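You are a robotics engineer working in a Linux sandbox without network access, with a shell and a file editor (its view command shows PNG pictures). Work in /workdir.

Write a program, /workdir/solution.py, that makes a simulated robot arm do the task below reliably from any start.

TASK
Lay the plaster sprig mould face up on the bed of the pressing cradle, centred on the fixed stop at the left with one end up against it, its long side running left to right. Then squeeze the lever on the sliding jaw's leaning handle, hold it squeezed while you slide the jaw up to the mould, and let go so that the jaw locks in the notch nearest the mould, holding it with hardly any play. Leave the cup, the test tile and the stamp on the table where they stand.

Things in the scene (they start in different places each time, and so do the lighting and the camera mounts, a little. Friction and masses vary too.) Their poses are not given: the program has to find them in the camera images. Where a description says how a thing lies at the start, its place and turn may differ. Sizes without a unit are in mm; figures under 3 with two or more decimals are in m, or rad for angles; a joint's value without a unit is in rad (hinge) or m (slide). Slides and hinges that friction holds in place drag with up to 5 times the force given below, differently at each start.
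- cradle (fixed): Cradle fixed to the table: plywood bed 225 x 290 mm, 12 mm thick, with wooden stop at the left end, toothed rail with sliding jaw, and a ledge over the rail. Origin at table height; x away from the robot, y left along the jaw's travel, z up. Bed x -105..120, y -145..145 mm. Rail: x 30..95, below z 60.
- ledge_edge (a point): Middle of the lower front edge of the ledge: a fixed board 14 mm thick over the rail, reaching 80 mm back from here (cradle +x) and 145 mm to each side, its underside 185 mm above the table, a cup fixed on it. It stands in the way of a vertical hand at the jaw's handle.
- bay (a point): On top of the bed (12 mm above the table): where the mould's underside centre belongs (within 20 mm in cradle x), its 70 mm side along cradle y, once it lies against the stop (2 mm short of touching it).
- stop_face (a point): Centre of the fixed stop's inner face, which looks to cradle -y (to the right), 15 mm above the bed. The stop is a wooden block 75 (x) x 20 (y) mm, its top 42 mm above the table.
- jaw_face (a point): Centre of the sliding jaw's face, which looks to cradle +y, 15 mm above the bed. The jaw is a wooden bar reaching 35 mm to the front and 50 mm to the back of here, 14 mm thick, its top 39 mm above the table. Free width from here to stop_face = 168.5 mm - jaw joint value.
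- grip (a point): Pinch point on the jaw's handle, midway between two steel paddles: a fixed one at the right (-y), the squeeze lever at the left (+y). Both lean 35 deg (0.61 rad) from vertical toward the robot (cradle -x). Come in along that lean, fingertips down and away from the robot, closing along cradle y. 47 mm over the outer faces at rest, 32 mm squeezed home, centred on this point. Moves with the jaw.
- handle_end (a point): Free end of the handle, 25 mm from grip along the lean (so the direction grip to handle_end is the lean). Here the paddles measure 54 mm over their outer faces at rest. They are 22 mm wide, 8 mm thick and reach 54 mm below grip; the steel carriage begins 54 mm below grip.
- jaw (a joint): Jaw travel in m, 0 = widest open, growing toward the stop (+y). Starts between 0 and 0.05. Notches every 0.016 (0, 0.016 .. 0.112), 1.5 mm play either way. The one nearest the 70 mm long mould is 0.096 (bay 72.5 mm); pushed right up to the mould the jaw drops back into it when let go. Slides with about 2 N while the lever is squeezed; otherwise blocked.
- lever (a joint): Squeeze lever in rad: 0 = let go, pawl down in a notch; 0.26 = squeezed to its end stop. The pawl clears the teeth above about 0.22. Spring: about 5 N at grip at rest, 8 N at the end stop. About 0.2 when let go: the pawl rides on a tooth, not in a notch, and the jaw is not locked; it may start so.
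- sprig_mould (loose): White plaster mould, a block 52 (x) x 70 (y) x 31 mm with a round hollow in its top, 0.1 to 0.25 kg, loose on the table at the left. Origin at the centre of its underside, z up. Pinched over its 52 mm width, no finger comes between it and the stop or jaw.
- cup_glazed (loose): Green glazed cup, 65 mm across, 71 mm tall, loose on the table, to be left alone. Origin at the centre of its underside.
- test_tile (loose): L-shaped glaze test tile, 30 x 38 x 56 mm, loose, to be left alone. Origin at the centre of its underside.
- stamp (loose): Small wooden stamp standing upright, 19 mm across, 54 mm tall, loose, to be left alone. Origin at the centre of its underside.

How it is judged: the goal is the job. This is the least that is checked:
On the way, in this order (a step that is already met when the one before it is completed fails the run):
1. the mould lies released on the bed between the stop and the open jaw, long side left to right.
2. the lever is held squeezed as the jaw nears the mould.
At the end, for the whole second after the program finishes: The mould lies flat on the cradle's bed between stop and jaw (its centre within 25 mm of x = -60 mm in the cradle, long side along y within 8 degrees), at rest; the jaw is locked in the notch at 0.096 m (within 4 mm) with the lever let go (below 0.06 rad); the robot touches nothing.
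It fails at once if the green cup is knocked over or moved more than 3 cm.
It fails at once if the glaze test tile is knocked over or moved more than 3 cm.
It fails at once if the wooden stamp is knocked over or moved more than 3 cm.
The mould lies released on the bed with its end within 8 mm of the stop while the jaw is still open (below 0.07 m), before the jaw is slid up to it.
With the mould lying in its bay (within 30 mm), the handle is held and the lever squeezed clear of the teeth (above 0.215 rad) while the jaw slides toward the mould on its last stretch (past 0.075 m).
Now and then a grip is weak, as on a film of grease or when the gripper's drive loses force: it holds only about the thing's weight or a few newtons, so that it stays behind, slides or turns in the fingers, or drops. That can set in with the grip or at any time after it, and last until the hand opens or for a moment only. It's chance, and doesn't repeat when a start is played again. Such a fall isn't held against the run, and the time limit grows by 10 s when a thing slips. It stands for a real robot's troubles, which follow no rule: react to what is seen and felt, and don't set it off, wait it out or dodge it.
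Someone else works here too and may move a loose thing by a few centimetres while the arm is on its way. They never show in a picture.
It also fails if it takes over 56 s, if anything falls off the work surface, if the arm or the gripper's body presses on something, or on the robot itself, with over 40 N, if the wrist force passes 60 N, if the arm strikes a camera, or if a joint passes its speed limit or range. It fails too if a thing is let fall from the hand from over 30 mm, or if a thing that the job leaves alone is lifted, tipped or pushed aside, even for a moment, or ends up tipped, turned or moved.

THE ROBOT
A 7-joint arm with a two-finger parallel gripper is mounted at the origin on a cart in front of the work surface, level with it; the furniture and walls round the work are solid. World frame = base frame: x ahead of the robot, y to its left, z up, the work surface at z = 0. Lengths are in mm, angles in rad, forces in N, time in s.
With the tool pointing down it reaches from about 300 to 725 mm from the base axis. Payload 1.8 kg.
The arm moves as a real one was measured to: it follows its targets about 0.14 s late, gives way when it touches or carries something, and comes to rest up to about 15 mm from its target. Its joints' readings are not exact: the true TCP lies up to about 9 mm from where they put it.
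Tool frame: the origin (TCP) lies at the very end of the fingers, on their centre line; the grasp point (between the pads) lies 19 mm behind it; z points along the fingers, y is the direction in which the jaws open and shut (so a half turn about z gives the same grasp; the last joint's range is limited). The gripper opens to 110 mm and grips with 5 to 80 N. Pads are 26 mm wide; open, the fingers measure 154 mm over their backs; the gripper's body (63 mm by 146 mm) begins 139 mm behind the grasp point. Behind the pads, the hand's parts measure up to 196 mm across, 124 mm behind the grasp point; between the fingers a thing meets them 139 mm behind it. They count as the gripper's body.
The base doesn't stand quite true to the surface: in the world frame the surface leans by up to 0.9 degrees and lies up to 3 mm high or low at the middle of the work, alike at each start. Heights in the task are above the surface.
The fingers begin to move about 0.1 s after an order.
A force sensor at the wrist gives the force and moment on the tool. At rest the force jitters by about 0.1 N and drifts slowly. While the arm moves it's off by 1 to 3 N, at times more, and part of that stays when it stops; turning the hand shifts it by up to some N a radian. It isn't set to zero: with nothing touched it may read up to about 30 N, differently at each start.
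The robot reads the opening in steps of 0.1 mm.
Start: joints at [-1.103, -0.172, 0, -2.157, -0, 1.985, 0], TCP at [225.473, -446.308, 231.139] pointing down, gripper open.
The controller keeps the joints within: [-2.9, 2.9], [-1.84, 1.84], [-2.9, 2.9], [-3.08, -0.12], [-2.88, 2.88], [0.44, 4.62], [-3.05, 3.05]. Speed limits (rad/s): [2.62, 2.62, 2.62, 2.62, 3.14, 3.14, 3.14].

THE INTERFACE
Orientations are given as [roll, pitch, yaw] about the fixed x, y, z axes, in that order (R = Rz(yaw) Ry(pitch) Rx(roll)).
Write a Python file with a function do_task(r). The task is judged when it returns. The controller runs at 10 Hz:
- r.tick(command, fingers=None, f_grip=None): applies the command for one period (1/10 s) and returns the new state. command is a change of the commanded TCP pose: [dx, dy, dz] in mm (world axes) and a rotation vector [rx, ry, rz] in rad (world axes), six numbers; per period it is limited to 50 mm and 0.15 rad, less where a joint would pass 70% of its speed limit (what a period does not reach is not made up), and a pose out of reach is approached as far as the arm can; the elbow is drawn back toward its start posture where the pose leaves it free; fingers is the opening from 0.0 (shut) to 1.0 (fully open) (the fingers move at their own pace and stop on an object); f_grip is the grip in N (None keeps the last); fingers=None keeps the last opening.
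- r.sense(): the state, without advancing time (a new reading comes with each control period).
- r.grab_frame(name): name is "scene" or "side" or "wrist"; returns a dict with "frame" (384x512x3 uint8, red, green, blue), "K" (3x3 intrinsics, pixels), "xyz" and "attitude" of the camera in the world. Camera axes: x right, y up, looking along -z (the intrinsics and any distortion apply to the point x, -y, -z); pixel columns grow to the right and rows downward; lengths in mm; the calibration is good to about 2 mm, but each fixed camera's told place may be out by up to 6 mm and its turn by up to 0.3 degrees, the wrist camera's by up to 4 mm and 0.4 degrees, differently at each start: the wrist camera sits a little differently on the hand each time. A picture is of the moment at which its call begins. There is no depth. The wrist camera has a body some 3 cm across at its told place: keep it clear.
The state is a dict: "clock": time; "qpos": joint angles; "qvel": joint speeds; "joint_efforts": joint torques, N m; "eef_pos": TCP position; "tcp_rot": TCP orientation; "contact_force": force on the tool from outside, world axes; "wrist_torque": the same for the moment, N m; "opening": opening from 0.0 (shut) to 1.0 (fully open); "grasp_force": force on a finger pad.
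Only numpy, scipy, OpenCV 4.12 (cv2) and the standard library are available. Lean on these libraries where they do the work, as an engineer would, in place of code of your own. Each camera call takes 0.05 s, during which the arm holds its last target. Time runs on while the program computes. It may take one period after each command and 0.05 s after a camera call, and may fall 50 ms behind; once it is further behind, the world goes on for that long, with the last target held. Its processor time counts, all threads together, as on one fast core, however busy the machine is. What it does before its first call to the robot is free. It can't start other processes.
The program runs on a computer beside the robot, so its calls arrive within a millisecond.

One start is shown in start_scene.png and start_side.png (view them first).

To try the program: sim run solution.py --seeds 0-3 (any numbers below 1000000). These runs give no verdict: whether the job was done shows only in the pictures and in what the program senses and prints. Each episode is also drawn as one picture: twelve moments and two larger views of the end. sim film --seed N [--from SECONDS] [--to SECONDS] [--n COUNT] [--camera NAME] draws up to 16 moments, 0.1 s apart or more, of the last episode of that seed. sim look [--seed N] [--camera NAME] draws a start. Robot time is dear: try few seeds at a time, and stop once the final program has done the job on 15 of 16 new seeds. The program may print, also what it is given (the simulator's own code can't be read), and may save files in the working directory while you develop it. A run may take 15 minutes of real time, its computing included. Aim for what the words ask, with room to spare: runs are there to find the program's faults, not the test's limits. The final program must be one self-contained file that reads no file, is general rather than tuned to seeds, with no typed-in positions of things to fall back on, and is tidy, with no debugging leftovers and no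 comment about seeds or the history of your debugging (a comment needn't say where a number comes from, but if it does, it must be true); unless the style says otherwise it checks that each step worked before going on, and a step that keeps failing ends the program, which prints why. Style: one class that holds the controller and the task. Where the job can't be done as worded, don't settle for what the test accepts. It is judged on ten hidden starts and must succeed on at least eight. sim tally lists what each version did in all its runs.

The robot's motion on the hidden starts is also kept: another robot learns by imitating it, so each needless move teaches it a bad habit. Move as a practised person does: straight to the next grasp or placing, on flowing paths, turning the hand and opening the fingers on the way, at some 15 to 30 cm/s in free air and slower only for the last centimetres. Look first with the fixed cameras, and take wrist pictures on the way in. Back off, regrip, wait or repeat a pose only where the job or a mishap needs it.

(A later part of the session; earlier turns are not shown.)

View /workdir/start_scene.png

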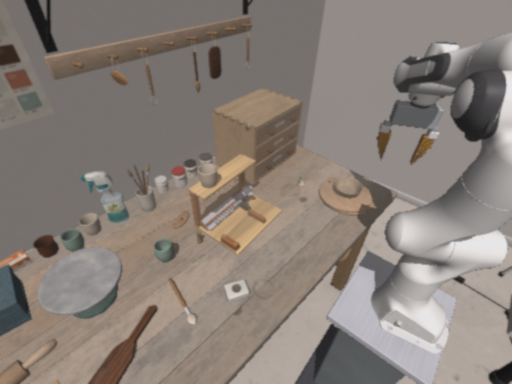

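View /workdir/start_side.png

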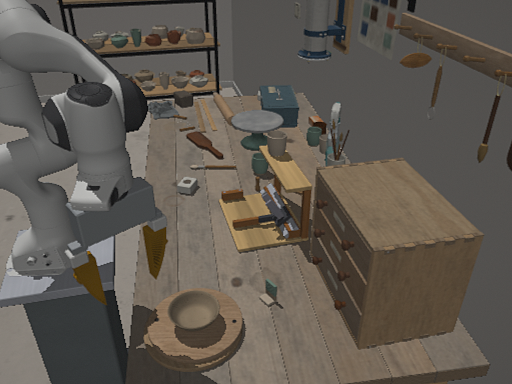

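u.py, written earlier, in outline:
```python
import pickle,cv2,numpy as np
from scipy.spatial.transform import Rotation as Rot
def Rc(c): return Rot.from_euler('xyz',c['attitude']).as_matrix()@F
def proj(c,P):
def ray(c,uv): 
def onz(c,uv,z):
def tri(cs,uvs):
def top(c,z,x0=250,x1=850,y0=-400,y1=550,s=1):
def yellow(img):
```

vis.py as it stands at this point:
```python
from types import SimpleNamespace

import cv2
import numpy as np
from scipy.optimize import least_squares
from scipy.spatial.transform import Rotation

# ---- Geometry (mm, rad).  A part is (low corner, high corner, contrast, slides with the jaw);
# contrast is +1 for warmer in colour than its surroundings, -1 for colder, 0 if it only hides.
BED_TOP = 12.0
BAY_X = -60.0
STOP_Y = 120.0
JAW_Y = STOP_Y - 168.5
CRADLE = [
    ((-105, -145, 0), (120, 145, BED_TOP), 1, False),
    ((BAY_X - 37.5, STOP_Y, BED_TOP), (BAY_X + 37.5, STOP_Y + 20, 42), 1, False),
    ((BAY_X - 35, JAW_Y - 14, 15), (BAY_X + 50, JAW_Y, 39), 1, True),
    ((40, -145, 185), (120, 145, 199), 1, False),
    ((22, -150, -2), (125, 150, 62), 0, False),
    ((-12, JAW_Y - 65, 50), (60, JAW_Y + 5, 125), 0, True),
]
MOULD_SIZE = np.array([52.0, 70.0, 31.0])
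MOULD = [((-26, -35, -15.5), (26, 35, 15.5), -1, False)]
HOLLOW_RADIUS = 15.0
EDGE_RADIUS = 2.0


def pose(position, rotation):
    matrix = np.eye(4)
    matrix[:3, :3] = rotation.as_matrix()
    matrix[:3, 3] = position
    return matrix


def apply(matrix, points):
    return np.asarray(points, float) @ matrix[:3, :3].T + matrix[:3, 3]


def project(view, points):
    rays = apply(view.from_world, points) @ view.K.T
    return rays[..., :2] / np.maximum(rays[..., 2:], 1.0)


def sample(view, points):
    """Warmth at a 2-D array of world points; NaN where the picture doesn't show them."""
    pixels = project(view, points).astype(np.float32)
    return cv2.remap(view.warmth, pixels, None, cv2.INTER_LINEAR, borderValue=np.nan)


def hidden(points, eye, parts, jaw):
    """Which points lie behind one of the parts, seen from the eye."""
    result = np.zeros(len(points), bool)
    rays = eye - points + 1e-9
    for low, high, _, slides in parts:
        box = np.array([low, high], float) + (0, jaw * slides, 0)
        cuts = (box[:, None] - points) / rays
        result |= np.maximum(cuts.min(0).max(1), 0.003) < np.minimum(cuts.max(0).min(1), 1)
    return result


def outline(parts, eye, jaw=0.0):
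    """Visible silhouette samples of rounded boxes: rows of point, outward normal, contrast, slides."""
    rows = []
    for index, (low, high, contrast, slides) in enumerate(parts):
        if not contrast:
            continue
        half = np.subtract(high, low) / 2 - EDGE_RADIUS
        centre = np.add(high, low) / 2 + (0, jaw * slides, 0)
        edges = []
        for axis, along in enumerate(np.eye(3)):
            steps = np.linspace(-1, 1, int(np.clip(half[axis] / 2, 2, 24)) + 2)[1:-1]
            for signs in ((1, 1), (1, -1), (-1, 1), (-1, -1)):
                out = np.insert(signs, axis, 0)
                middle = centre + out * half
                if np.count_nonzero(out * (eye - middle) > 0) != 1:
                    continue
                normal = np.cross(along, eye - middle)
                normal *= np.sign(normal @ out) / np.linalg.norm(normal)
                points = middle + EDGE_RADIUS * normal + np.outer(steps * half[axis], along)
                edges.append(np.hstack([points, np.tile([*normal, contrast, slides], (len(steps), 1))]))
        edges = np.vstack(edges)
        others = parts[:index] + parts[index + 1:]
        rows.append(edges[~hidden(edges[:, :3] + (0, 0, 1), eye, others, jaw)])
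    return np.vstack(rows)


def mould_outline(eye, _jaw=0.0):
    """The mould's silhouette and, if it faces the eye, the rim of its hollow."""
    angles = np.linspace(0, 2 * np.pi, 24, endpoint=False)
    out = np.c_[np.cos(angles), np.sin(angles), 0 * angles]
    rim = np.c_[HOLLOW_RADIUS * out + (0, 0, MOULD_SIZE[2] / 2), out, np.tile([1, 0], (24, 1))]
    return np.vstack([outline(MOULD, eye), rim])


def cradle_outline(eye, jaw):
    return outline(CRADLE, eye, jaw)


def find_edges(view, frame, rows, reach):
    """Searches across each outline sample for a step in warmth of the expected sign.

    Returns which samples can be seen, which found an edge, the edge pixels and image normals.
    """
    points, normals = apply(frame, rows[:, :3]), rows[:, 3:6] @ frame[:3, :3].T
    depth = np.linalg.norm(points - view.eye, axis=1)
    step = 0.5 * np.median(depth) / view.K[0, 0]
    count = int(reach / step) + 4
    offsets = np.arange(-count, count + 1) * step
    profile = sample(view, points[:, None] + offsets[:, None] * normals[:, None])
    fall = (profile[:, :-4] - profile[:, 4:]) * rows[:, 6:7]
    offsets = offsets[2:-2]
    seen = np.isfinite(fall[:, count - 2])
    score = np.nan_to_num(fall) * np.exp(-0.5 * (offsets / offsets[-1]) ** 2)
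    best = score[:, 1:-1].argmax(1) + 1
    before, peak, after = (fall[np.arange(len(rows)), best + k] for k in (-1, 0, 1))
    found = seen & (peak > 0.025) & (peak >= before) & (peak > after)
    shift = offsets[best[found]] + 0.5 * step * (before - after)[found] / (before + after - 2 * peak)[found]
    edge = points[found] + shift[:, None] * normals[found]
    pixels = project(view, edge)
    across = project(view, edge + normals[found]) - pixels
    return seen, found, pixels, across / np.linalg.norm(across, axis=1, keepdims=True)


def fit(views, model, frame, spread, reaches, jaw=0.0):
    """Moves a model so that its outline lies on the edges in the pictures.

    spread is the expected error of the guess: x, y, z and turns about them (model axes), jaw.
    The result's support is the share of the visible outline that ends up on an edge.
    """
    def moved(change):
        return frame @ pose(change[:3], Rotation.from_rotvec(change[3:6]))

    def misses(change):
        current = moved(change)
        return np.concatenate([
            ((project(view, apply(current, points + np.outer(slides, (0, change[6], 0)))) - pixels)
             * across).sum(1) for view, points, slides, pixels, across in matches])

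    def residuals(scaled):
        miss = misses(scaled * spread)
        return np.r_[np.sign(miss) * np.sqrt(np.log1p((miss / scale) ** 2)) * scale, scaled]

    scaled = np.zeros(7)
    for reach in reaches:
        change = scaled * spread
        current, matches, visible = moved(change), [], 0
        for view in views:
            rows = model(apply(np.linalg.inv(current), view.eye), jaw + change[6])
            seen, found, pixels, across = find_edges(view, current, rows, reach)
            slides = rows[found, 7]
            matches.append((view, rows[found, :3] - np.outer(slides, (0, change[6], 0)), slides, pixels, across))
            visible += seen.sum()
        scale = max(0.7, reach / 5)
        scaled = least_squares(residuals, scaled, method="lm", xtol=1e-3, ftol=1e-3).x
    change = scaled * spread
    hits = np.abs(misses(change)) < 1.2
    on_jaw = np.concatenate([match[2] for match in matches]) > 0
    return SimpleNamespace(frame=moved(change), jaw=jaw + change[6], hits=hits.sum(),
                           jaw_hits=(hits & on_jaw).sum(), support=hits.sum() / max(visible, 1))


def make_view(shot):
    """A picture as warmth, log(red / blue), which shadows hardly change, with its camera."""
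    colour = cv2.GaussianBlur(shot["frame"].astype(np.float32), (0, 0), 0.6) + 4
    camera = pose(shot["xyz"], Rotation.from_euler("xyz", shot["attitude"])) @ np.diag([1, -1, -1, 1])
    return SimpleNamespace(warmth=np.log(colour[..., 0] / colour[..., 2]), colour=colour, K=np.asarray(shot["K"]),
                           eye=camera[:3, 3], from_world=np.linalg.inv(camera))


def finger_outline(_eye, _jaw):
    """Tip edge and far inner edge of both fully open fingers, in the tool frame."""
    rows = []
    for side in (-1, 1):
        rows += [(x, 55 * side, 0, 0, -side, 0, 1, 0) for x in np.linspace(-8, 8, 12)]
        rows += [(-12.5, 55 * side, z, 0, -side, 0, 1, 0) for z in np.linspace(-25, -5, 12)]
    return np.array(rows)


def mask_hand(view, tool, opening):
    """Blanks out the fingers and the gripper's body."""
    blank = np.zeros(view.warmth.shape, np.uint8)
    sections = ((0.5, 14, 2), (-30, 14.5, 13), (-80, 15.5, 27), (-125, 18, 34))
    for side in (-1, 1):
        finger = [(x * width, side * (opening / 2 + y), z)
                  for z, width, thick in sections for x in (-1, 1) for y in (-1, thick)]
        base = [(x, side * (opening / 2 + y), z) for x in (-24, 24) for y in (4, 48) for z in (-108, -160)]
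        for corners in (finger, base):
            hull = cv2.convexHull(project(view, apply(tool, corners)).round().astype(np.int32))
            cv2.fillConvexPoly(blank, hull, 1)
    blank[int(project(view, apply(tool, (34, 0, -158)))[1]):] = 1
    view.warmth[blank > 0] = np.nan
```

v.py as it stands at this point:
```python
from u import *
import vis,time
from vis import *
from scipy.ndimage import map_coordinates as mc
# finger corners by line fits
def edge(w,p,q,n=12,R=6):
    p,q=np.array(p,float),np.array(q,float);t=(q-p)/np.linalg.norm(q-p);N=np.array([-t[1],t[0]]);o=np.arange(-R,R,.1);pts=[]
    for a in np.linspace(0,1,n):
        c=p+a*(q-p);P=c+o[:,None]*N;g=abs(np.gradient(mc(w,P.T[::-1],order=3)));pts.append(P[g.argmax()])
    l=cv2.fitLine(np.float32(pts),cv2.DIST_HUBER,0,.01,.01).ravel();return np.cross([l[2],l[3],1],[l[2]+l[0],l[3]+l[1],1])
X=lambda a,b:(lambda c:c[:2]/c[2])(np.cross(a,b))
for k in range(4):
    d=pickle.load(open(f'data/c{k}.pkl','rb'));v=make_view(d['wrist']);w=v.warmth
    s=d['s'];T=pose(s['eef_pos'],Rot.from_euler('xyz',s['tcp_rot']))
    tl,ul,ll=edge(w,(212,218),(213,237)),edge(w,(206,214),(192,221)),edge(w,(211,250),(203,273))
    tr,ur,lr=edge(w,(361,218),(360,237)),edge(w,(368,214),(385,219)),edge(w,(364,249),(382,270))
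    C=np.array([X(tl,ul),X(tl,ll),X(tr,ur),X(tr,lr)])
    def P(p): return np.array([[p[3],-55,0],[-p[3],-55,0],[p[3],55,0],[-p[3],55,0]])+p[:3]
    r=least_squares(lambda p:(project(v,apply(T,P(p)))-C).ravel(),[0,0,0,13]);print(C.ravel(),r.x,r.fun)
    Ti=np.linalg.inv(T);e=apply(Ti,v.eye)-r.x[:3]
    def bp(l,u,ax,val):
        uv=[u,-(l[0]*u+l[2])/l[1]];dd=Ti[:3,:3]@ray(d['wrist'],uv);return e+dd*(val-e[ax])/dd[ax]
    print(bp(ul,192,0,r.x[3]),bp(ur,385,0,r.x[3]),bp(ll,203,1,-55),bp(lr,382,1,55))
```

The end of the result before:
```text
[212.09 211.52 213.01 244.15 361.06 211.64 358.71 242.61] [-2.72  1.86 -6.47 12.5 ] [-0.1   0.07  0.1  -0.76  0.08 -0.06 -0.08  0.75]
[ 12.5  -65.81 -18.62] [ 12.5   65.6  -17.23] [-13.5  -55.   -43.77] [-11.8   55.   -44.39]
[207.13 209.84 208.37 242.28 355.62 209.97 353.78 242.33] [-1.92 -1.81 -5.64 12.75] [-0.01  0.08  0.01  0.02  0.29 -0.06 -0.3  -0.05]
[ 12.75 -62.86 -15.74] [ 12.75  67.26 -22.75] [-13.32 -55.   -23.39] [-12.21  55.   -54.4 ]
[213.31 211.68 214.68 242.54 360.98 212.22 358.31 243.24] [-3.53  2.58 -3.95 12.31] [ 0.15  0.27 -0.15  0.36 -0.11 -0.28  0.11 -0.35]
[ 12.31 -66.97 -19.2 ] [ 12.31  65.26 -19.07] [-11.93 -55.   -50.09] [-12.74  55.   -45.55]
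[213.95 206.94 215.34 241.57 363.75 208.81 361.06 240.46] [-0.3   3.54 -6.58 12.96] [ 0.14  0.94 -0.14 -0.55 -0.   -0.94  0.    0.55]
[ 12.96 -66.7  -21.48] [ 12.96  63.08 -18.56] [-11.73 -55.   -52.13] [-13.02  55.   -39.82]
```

```bash
cd /workdir; python3 - <<'E'
s=open('vis.py').read()
a=s.index("def finger_outline")
s=s[:a]+'''def finger_outline(_eye, _jaw):
    """Tip, back and inner edge of both fully open fingers, in the tool frame."""
    rows = []
    for side in (-1, 1):
        rows += [(x, 55 * side, 0, 0, -side, 0, 1, 0) for x in np.linspace(-8, 8, 12)]
        rows += [(12.5, (55 - 0.55 * z) * side, z, 1, 0, 0, 1, 0) for z in np.linspace(-18, -6, 8)]
        rows += [(-12.5, 55 * side, z, 0, -side, 0, 1, 0) for z in np.linspace(-40, -10, 8)]
    return np.array(rows)


def mask_hand(view, tool, opening):
    """Blanks out the fingers and the gripper's body."""
    blank = np.zeros(view.warmth.shape, np.uint8)
    sections = ((0.5, 14, 2), (-30, 14.5, 17), (-70, 15, 30), (-125, 15, 32))
    for side in (-1, 1):
        finger = [(x * width, side * (opening / 2 + y), z)
                  for z, width, thick in sections for x in (-1, 1) for y in (-1, thick)]
        base = [(x, side * (opening / 2 + y), z) for x in (-18, 18) for y in (0, 46) for z in (-125, -160)]
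        for corners in (finger, base):
            hull = cv2.convexHull(project(view, apply(tool, corners)).round().astype(np.int32))
            cv2.fillConvexPoly(blank, hull, 1)
    blank[int(project(view, apply(tool, (32, 0, -174)))[1]):] = 1
    view.warmth[blank > 0] = np.nan
'''
open('vis.py','w').write(s)
E
cat > prep.py <<'E'
from u import *
import vis,time
from vis import *
cv2.setNumThreads(1)
def draw(c,v,fr,rows,s=2):
    im=c['frame'][...,::-1].copy();im[np.isnan(v.warmth)]//=2
    im=cv2.resize(im,None,fx=s,fy=s,interpolation=cv2.INTER_CUBIC)
    for u in (project(v,apply(fr,rows[:,:3]))+.5)*s-.5: cv2.circle(im,tuple(np.round(u).astype(int)),1,(255,0,0),-1)
    return im
def load(k):
    d=pickle.load(open(f'data/c{k}.pkl','rb'))
    b=coarse([d['scene'],d['side']]);d['F0']=pose([b[1],b[2],0],Rot.from_euler('z',b[3]))
    d['vs']=[make_view(d[n]) for n in ('scene','side')]
    s=d['s'];T=pose(s['eef_pos'],Rot.from_euler('xyz',s['tcp_rot']));v=make_view(d['wrist']);M=v.from_world@T
    f=fit([v],finger_outline,T@pose([-1,0,-5],Rot.identity()),np.array([9,9,9,1e-5,1e-5,1e-5,1]),(9,3));sh=(np.linalg.inv(T)@f.frame)[:3,3];print('finger',sh,f.support)
    d['w']=[]
    for i,(c,s,_) in enumerate(d.get('fr',[])):
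        T=np.linalg.inv(make_view(c).from_world)@M;c=dict(c,xyz=c['xyz']-T[:3,:3]@sh);v=make_view(c);mask_hand(v,T,s['opening']*110);d['w'].append((c,v,T))
    return d
def setg(sy):
    jy=sy-168.5
    vis.CRADLE[1]=((-97.5,sy,12),(-22.5,sy+20,42),1,False)
    vis.CRADLE[2]=((-95,jy-14,15),(-10,jy,39),1,True)
E
cat > v.py <<'E'
from prep import *
D=[load(k) for k in range(4)]
for sy in (108,110,112,113,114,115,116,118):
  setg(sy);su=[];fs=[]
  for d in D:
    r=fit(d['vs'],cradle_outline,d['F0'],np.array([10,10,3,.005,.005,.05,20]),(20,8,4),25);fs.append(r.support)
    for i in (3,4,6,8,10,11,13,15,16,18)*bool(d['w']):
        w=fit([d['w'][i][1]],cradle_outline,r.frame,np.array([8,8,8,.01,.01,.02,8]),(14,6,3),r.jaw);su.append(w.support)
  print(sy,np.array(fs),np.mean(su),np.array(su))
E
OMP_NUM_THREADS=1 python3 v.py
```

```text
finger [-2.43  1.98 -5.94] 0.9107142857142857
finger [-1.98 -1.62 -4.64] 0.9642857142857143
finger [-3.45  2.56 -3.68] 1.0
finger [-0.27  3.6  -5.78] 0.9464285714285714
108 [0.52 0.43 0.46 0.54] 0.47323709043814216 [0.44 0.33 0.34 0.46 0.49 0.58 0.69 0.55 0.46 0.27 0.44 0.26 0.35 0.58 0.6  0.49 0.68 0.53 0.49 0.43]
110 [0.54 0.46 0.49 0.54] 0.4896865672774221 [0.47 0.37 0.42 0.55 0.36 0.5  0.65 0.58 0.52 0.32 0.44 0.4  0.38 0.54 0.53 0.51 0.69 0.6  0.43 0.52]
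112 [0.49 0.51 0.49 0.53] 0.5098541814074762 [0.48 0.38 0.56 0.55 0.39 0.57 0.71 0.58 0.4  0.33 0.63 0.34 0.36 0.73 0.57 0.51 0.47 0.6  0.51 0.51]
113 [0.51 0.53 0.53 0.55] 0.5117674074546753 [0.56 0.33 0.61 0.57 0.55 0.58 0.71 0.52 0.47 0.34 0.66 0.33 0.36 0.72 0.6  0.55 0.46 0.18 0.61 0.52]
114 [0.54 0.51 0.49 0.52] 0.47567314488955537 [0.56 0.31 0.53 0.59 0.35 0.55 0.7  0.51 0.53 0.3  0.67 0.26 0.35 0.75 0.55 0.53 0.46 0.17 0.58 0.26]
115 [0.52 0.53 0.5  0.56] 0.4805277030693661 [0.54 0.3  0.57 0.56 0.53 0.58 0.71 0.55 0.45 0.31 0.66 0.23 0.35 0.72 0.48 0.37 0.37 0.23 0.59 0.52]
116 [0.55 0.51 0.52 0.53] 0.5251393012142282 [0.54 0.6  0.58 0.6  0.39 0.56 0.68 0.28 0.48 0.38 0.6  0.62 0.61 0.72 0.52 0.55 0.4  0.26 0.62 0.51]
118 [0.56 0.56 0.52 0.56] 0.5445244595099668 [0.58 0.57 0.55 0.66 0.37 0.65 0.68 0.59 0.53 0.36 0.65 0.64 0.57 0.71 0.5  0.36 0.49 0.32 0.62 0.48]
```

```bash
cd /workdir; sed -i 's/(108,110,112,113,114,115,116,118)/(120,121,122,123,124,125,126,128)/' v.py; OMP_NUM_THREADS=1 python3 v.py
```

```text
finger [-2.43  1.98 -5.94] 0.9107142857142857
finger [-1.98 -1.62 -4.64] 0.9642857142857143
finger [-3.45  2.56 -3.68] 1.0
finger [-0.27  3.6  -5.78] 0.9464285714285714
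120 [0.59 0.59 0.59 0.58] 0.5551899940434493 [0.58 0.59 0.6  0.66 0.38 0.51 0.68 0.44 0.62 0.4  0.65 0.61 0.61 0.78 0.47 0.45 0.52 0.42 0.62 0.51]
121 [0.57 0.62 0.55 0.61] 0.5900634239159764 [0.56 0.62 0.58 0.61 0.43 0.68 0.66 0.48 0.66 0.54 0.67 0.66 0.55 0.73 0.49 0.5  0.67 0.52 0.67 0.52]
122 [0.59 0.63 0.57 0.63] 0.6326180954535164 [0.54 0.67 0.6  0.67 0.48 0.73 0.74 0.56 0.6  0.65 0.65 0.72 0.76 0.69 0.54 0.53 0.72 0.6  0.66 0.55]
123 [0.62 0.65 0.58 0.65] 0.6628398205761904 [0.6  0.7  0.65 0.67 0.52 0.76 0.77 0.69 0.65 0.47 0.62 0.69 0.79 0.74 0.54 0.61 0.78 0.78 0.69 0.54]
124 [0.62 0.67 0.59 0.65] 0.6685840574293307 [0.57 0.76 0.52 0.67 0.61 0.75 0.76 0.74 0.61 0.57 0.71 0.8  0.79 0.74 0.53 0.52 0.75 0.79 0.7  0.48]
125 [0.63 0.66 0.58 0.65] 0.6849153732222184 [0.67 0.71 0.67 0.66 0.66 0.63 0.79 0.72 0.59 0.61 0.66 0.84 0.77 0.73 0.59 0.61 0.82 0.74 0.67 0.54]
126 [0.58 0.63 0.6  0.65] 0.6535364412996929 [0.61 0.61 0.55 0.69 0.64 0.67 0.76 0.62 0.65 0.63 0.64 0.74 0.81 0.74 0.58 0.63 0.81 0.65 0.5  0.54]
128 [0.64 0.66 0.57 0.68] 0.6252408607454074 [0.63 0.61 0.56 0.68 0.63 0.65 0.71 0.57 0.63 0.58 0.62 0.73 0.64 0.78 0.61 0.62 0.76 0.47 0.49 0.53]
```

```bash
cd /workdir; cat >> prep.py <<'E'
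def draw2(c,v,fr,model,jaw,s=2,reach=5):
    rows=model(apply(np.linalg.inv(fr),v.eye),jaw)
    im=cv2.cvtColor(np.clip(np.nan_to_num(v.warmth)*230+30,0,255).astype('u1'),cv2.COLOR_GRAY2BGR)
    im=cv2.resize(im,None,fx=s,fy=s,interpolation=cv2.INTER_CUBIC)
    seen,found,px,ac=find_edges(v,fr,rows,reach);U=project(v,apply(fr,rows[:,:3]));m=np.full(len(U),99.);m[found]=((U[found]-px)*ac).sum(1)
    for u,e in zip((U[seen]+.5)*s-.5,m[seen]): cv2.circle(im,tuple(np.round(u).astype(int)),2,(0,200,0) if abs(e)<1.2 else (255,0,255) if e==99 else (0,0,255) if e>0 else (255,0,0),-1)
    return im
E
cat > v.py <<'E'
from prep import *
D=[load(k) for k in (2,3)];setg(124.5);ims=[]
for d in D:
    r=fit(d['vs'],cradle_outline,d['F0'],np.array([10,10,3,.005,.005,.05,20]),(20,8,4),25)
    for i in (3,11):
        c,v,T=d['w'][i];w=fit([v],cradle_outline,r.frame,np.array([8,8,8,.01,.01,.02,8]),(14,6,3),r.jaw);ims.append(draw2(c,v,w.frame,cradle_outline,w.jaw))
ims+= [draw2(0,v,r.frame,cradle_outline,r.jaw,6,8)[a:a+768,b:b+1024] for v,a,b in zip(d['vs'],(800,850),(900,1200))]
cv2.imwrite('z0.png',np.vstack([np.hstack(ims[i:i+2]) for i in (0,2,4)]))
E
OMP_NUM_THREADS=1 python3 v.py
```

View /workdir/z0.png

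```text
finger [-3.45  2.56 -3.68] 1.0
finger [-0.27  3.6  -5.78] 0.9464285714285714
```

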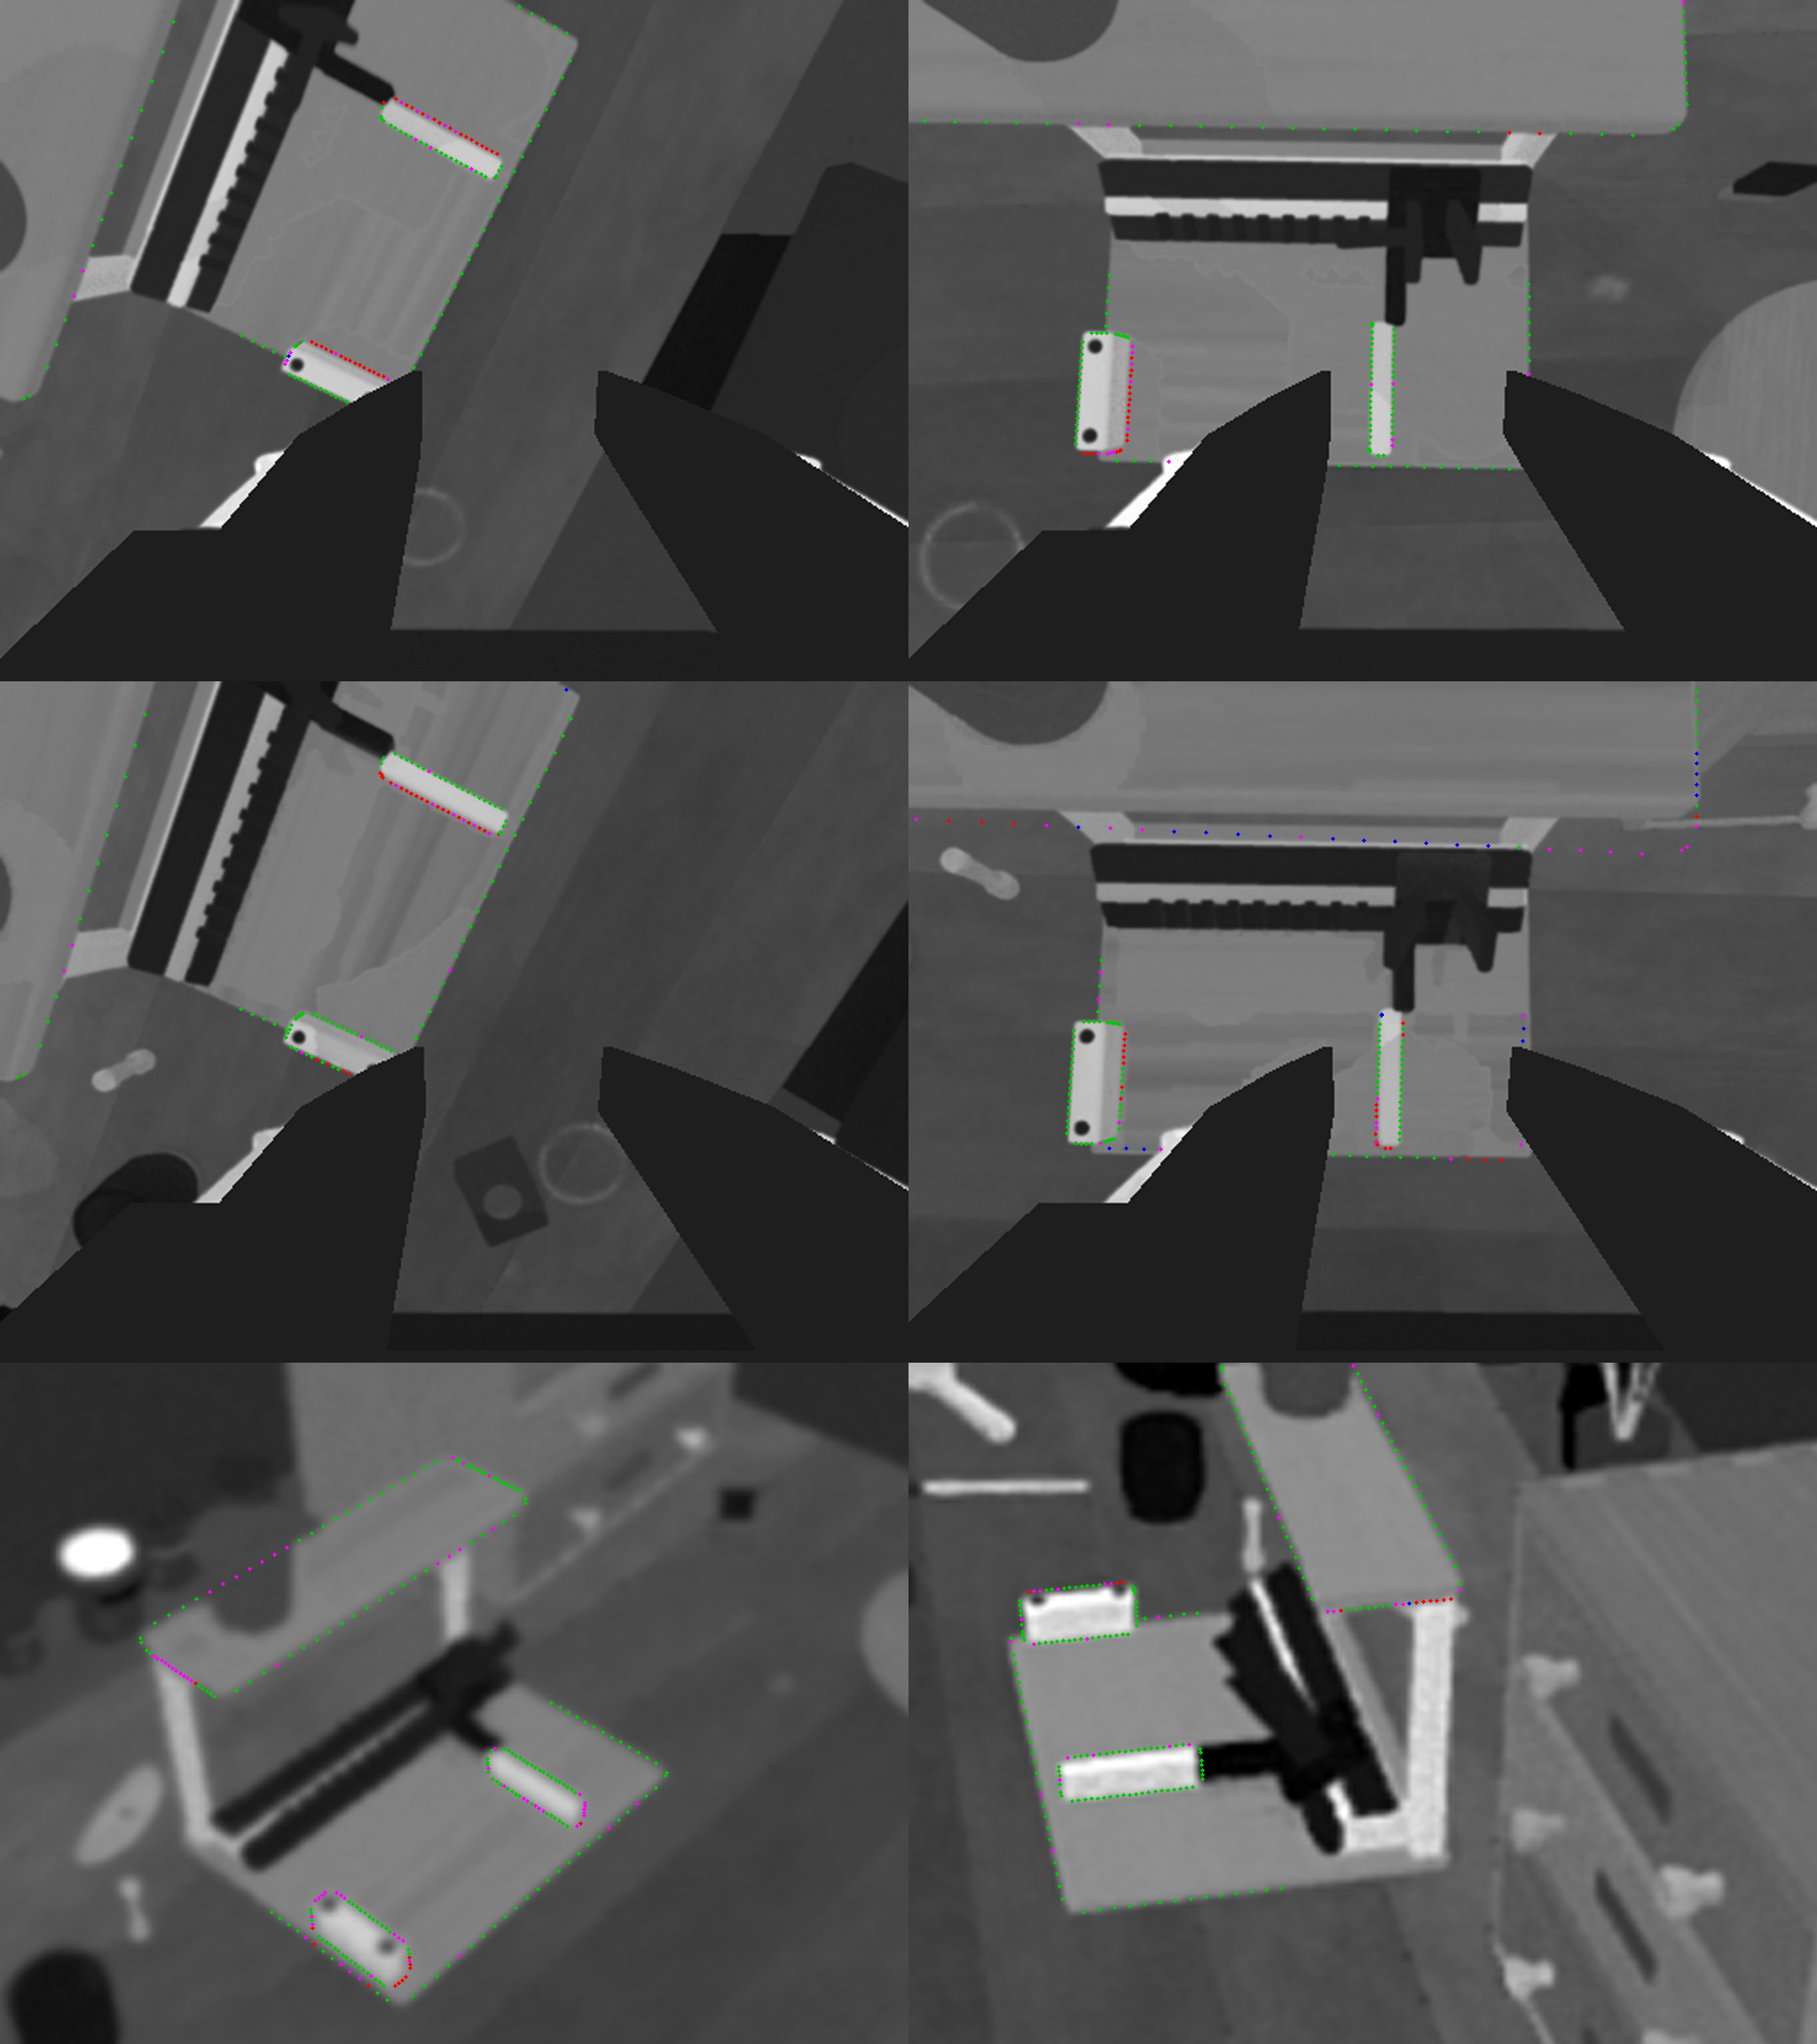

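```bash
cd /workdir; python3 - <<'E'
s=open('vis.py').read()
a=s.index("    score = np.nan_to_num(fall)");b=s.index("    edge = points[found]")
s=s[:a]+'''    before, peak, after = fall[:, :-2], fall[:, 1:-1], fall[:, 2:]
    offsets = offsets[1:-1]
    is_step = (peak > 0.025) & (peak >= before) & (peak > after)
    score = np.where(is_step, np.tanh(peak / 0.1), 0) * np.exp(-(offsets / offsets[-1]) ** 2)
    found = seen & is_step.any(1)
    best = np.flatnonzero(found), score[found].argmax(1)
    shift = offsets[best[1]] + 0.5 * step * (before - after)[best] / (before + after - 2 * peak)[best]
'''+s[b:]
a=s.index("    across = project(view, edge + normals");b=s.index("def fit(")
s=s[:a]+'''    across = project(view, edge + normals[found]) - pixels
    across /= np.linalg.norm(across, axis=1, keepdims=True)
    # Blur lets the brighter side's colour spill over the edge: take that back.
    inner, outer = (map_coordinates(view.brightness, (pixels + k * across).T[::-1], order=1, mode="nearest")
                    for k in (-2, 2))
    return seen, found, pixels - BLUR_SPILL * (inner - outer)[:, None] * across, across


'''+s[b:]
s=s.replace("from scipy.optimize","from scipy.ndimage import map_coordinates\nfrom scipy.optimize").replace("EDGE_RADIUS = 2.0","EDGE_RADIUS = 2.0\nBLUR_SPILL = 0.5")
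s=s.replace('''    colour = cv2.GaussianBlur(shot["frame"].astype(np.float32), (0, 0), 0.6) + 4
''','''    red, green, blue = cv2.split(cv2.GaussianBlur(np.log(shot["frame"] + np.float32(4)), (0, 0), 0.7))
''').replace("warmth=np.log(colour[..., 0] / colour[..., 2]), colour=colour,","warmth=red - blue, brightness=green,")
s=s.replace("((0.5, 14, 2), (-30, 14.5, 17), (-70, 15, 30), (-125, 15, 32))","((0.5, 14, 2), (-30, 14.5, 18), (-65, 15, 35), (-125, 15, 38))")
open('vis.py','w').write(s)
E
cat > v.py <<'E'
from prep import *
D=[load(k) for k in (2,3)]
def ev(show=False):
  su=[]
  for d in D:
    r=fit(d['vs'],cradle_outline,d['F0'],np.array([10,10,3,.005,.005,.05,20]),(20,8,4),25)
    if show: print('fixed',r.frame[:3,3],r.jaw,r.support)
    for i in (1,2,3,4,6,8,9,10,11,13,15,16,18):
        w=fit([d['w'][i][1]],cradle_outline,r.frame,np.array([8,8,8,.01,.01,.02,8]),(14,6,3),r.jaw);su.append(w.support)
        if show: print(i,w.frame[:3,3],Rot.from_matrix(w.frame[:3,:3]).as_rotvec()*57.3,'%.1f %.2f'%(w.jaw,w.support),w.hits,w.jaw_hits)
  return np.mean(su),np.median(su)
for sy in (124,125,126):
  for er in (1,2,3,4):
    setg(sy);vis.EDGE_RADIUS=er;print(sy,er,ev())
setg(125);vis.EDGE_RADIUS=2.5
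for b in (0,.3,.6,.9): vis.BLUR_SPILL=b;print(b,ev())
vis.BLUR_SPILL=.5;ev(True)
E
OMP_NUM_THREADS=1 python3 v.py
```

```text
finger [-3.48  2.79 -1.65] 1.0
finger [-0.25  3.64 -4.22] 0.9821428571428571
124 1 (np.float64(0.7818977459694454), np.float64(0.7992003198720512))
124 2 (np.float64(0.8178089779164174), np.float64(0.8539403515702153))
124 3 (np.float64(0.8386936617374544), np.float64(0.8781779661016949))
124 4 (np.float64(0.839519470958562), np.float64(0.899904800761594))
125 1 (np.float64(0.7828543236241182), np.float64(0.8189484126984127))
125 2 (np.float64(0.8349396686892353), np.float64(0.8592176926885624))
125 3 (np.float64(0.8413678090715566), np.float64(0.880194095133953))
125 4 (np.float64(0.8376296501495867), np.float64(0.8701035375323555))
126 1 (np.float64(0.7711531286286923), np.float64(0.7637181409295353))
126 2 (np.float64(0.8167825064572725), np.float64(0.8111144578313253))
126 3 (np.float64(0.8338988492344773), np.float64(0.8554131054131053))
126 4 (np.float64(0.825454706857818), np.float64(0.859465737514518))
0 (np.float64(0.814273455260542), np.float64(0.848003848003848))
0.3 (np.float64(0.8367886705691133), np.float64(0.8814674397859055))
0.6 (np.float64(0.8402515839857163), np.float64(0.8766779661016949))
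0.9 (np.float64(0.845709706172355), np.float64(0.8806779661016949))
fixed [488.65 -34.86   0.16] 5.520313791019099 0.8235294117647058
1 [494.11 -34.66  -4.21] [ 1.18  0.46 -7.66] 10.5 0.75 79 32
2 [494.83 -35.34  -0.97] [ 0.66 -0.45 -8.19] 7.5 0.95 120 52
3 [494.85 -32.8   -1.19] [-0.2  -0.46 -8.38] 5.5 0.82 113 33
4 [493.91 -31.51  -4.03] [-0.69  0.31 -8.97] 5.5 0.86 61 0
6 [493.62 -33.05 -23.12] [-0.08 -0.28 -7.59] 5.5 0.66 45 0
8 [495.7  -32.13  -4.71] [-0.1   0.72 -8.51] 4.2 0.95 109 52
9 [495.74 -34.1   -0.99] [-0.26 -0.11 -7.66] 5.6 0.86 108 45
10 [494.99 -36.61  -0.67] [-0.29 -2.59 -8.72] 5.2 0.73 97 39
11 [496.36 -37.81  -0.43] [-0.41 -0.79 -8.67] 6.0 0.94 155 50
13 [495.97 -37.68   0.12] [-0.36 -0.76 -8.4 ] 6.3 0.86 168 50
15 [495.46 -35.58  -0.45] [-0.39 -0.48 -8.41] 4.0 0.84 68 5
16 [495.25 -39.06  -0.04] [-0.44 -0.56 -8.58] 5.8 0.70 96 30
18 [496.18 -38.38  -1.4 ] [-0.37 -0.46 -8.66] 6.4 0.93 100 3
fixed [608.45  46.21   0.18] -0.4123511191856295 0.8796680497925311
1 [617.8   48.34  -2.94] [ 1.11 -0.48 -4.32] 2.1 0.94 103 52
2 [616.86  48.76   1.09] [ 0.5  -0.54 -4.21] 1.8 0.96 118 52
3 [616.63  50.96   0.24] [-0.51 -0.33 -4.34] -0.8 0.95 125 47
4 [615.15  51.65   4.48] [-0.53  0.3  -4.42] -0.4 0.88 68 0
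6 [615.5   52.05   0.61] [-0.37  0.08 -4.05] -0.4 0.88 52 0
8 [616.35  52.55  -1.87] [-0.22  0.6  -4.25] -1.0 0.90 109 50
9 [613.16  59.05 -13.14] [-0.46 -1.02 -4.26] -9.6 0.79 95 42
10 [617.27  49.31   2.05] [-0.17 -2.86 -5.12] -0.0 0.75 92 43
11 [616.23  50.89  -0.89] [ 0.98 -3.84 -4.14] -0.9 0.70 112 46
13 [618.19  48.48   1.97] [-0.18 -1.04 -4.4 ] 1.0 0.93 163 50
15 [616.96  50.3    1.53] [-0.21 -0.82 -4.21] -2.3 0.88 67 3
16 [617.64  49.07   2.38] [-0.33 -1.1  -4.35] 0.8 0.92 117 50
18 [615.02  52.83  -6.85] [ 0.4  -1.83 -6.76] -0.4 0.55 55 0
```

```bash
cd /workdir; cat > v.py <<'E'
from prep import *
D=[load(k) for k in (2,3)]
setg(125);vis.EDGE_RADIUS=3
near=list(vis.CRADLE);near[3]=near[3][:2]+(0,False)
nm=lambda e,j:outline(near,e,j)
for d in D:
    r=fit(d['vs'],cradle_outline,d['F0'],np.array([10,10,3,.005,.005,.05,20]),(20,8,4),25);d['f']={}
    for i in (1,2,3,4,6,8,9,10,11,13,15,16,18):
        w=fit([d['w'][i][1]],nm,r.frame,np.array([6,6,4,.005,.005,.01,4]),(14,6,3),r.jaw);d['f'][i]=w
        print(i,w.frame[:3,3],Rot.from_matrix(w.frame[:3,:3]).as_rotvec()*57.3,'%.1f %.2f'%(w.jaw,w.support),w.hits,w.jaw_hits)
# paddle ends, seed 13
d=D[1]
off={8:(40,0,0,0),11:(220,60,650,0),13:(220,110,1300,0),15:(290,90,0,650),18:(100,110,650,650)}
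def uv(i,p): u,v,a,b=off[i];return ((p[0]-a+.5)/5-.5+u,(p[1]-b+.5)/5-.5+v)
def tr(obs):
    f=lambda P:np.concatenate([project(d['w'][i][1],apply(d['f'][i].frame,P))-uv(i,p) for i,p in obs.items()])
    r=least_squares(f,[0,-60,100]);print(r.x,r.fun)
tr({11:(912,450),13:(1532,428),15:(570,1105),18:(975,1063)})
tr({11:(1180,458),13:(1795,436),18:(1240,992)})
E
OMP_NUM_THREADS=1 python3 v.py
```

```text
finger [-3.48  2.79 -1.65] 1.0
finger [-0.25  3.64 -4.22] 0.9821428571428571
1 [494.74 -35.11  -1.3 ] [ 0.14 -0.12 -8.12] 9.2 0.76 62 31
2 [494.93 -35.2   -0.12] [ 0.22 -0.04 -8.36] 6.8 0.98 106 49
3 [494.83 -32.96  -0.33] [ 0.04 -0.02 -8.48] 5.8 0.85 101 33
4 [493.71 -31.17  -1.71] [-0.19  0.05 -8.86] 5.6 0.96 74 0
6 [494.79 -33.37  -4.06] [-0.   -0.05 -8.02] 5.6 0.59 33 0
8 [495.43 -31.33  -4.64] [-0.07 -0.01 -8.14] 3.8 0.92 97 50
9 [495.86 -34.35  -0.67] [-0.09  0.07 -7.85] 5.9 0.88 95 44
10 [495.22 -37.12   0.04] [-0.03 -0.09 -7.98] 6.4 1.00 107 48
11 [496.08 -38.02  -0.8 ] [-0.04 -0.12 -8.75] 6.3 0.98 123 48
13 [496.1  -38.13  -0.37] [-0.   -0.09 -8.66] 6.6 1.00 105 48
15 [495.08 -35.94   0.19] [ 0.09 -0.07 -8.64] 6.0 0.98 45 6
16 [495.09 -38.96  -0.79] [ 0.02 -0.11 -8.91] 5.6 0.66 69 30
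18 [496.09 -38.82  -1.57] [ 0.05 -0.21 -8.69] 7.0 0.95 72 3
1 [617.41  47.64  -0.11] [ 0.08 -0.15 -4.4 ] 0.9 0.96 96 47
2 [616.84  48.88   1.89] [ 0.09 -0.05 -4.39] 1.3 0.99 105 50
3 [616.54  50.32   1.02] [-0.08 -0.06 -4.42] 0.2 0.95 109 44
4 [616.51  51.5    0.48] [-0.19  0.   -4.41] -0.2 0.86 66 0
6 [615.26  52.04   1.09] [-0.05 -0.02 -4.27] -0.2 0.89 50 0
8 [616.14  52.99  -2.05] [-0.14 -0.   -4.17] -1.4 0.92 103 48
9 [616.56  50.87   0.97] [-0.18 -0.02 -4.32] 0.2 0.90 100 46
10 [617.47  49.28   1.72] [-0.12 -0.1  -4.6 ] 0.6 1.00 98 48
11 [618.14  48.65   1.28] [-0.17 -0.16 -4.61] 0.5 0.98 121 48
13 [618.16  48.7    1.66] [-0.11 -0.11 -4.49] 0.7 1.00 104 48
15 [616.43  49.85   1.09] [-0.03 -0.09 -4.67] 0.3 1.00 42 3
16 [617.53  49.47   0.91] [-0.12 -0.12 -4.7 ] 0.1 1.00 90 48
18 [618.28  47.69   0.99] [-0.06 -0.22 -4.53] -0.2 0.97 64 0
[  7.42 -45.48 117.49] [-0.32 -0.25 -0.09 -0.63  0.23  0.96  0.08 -0.2 ]
[  5.8  -90.85 120.12] [-0.09  0.31  0.1  -0.36  0.01  0.03]
```

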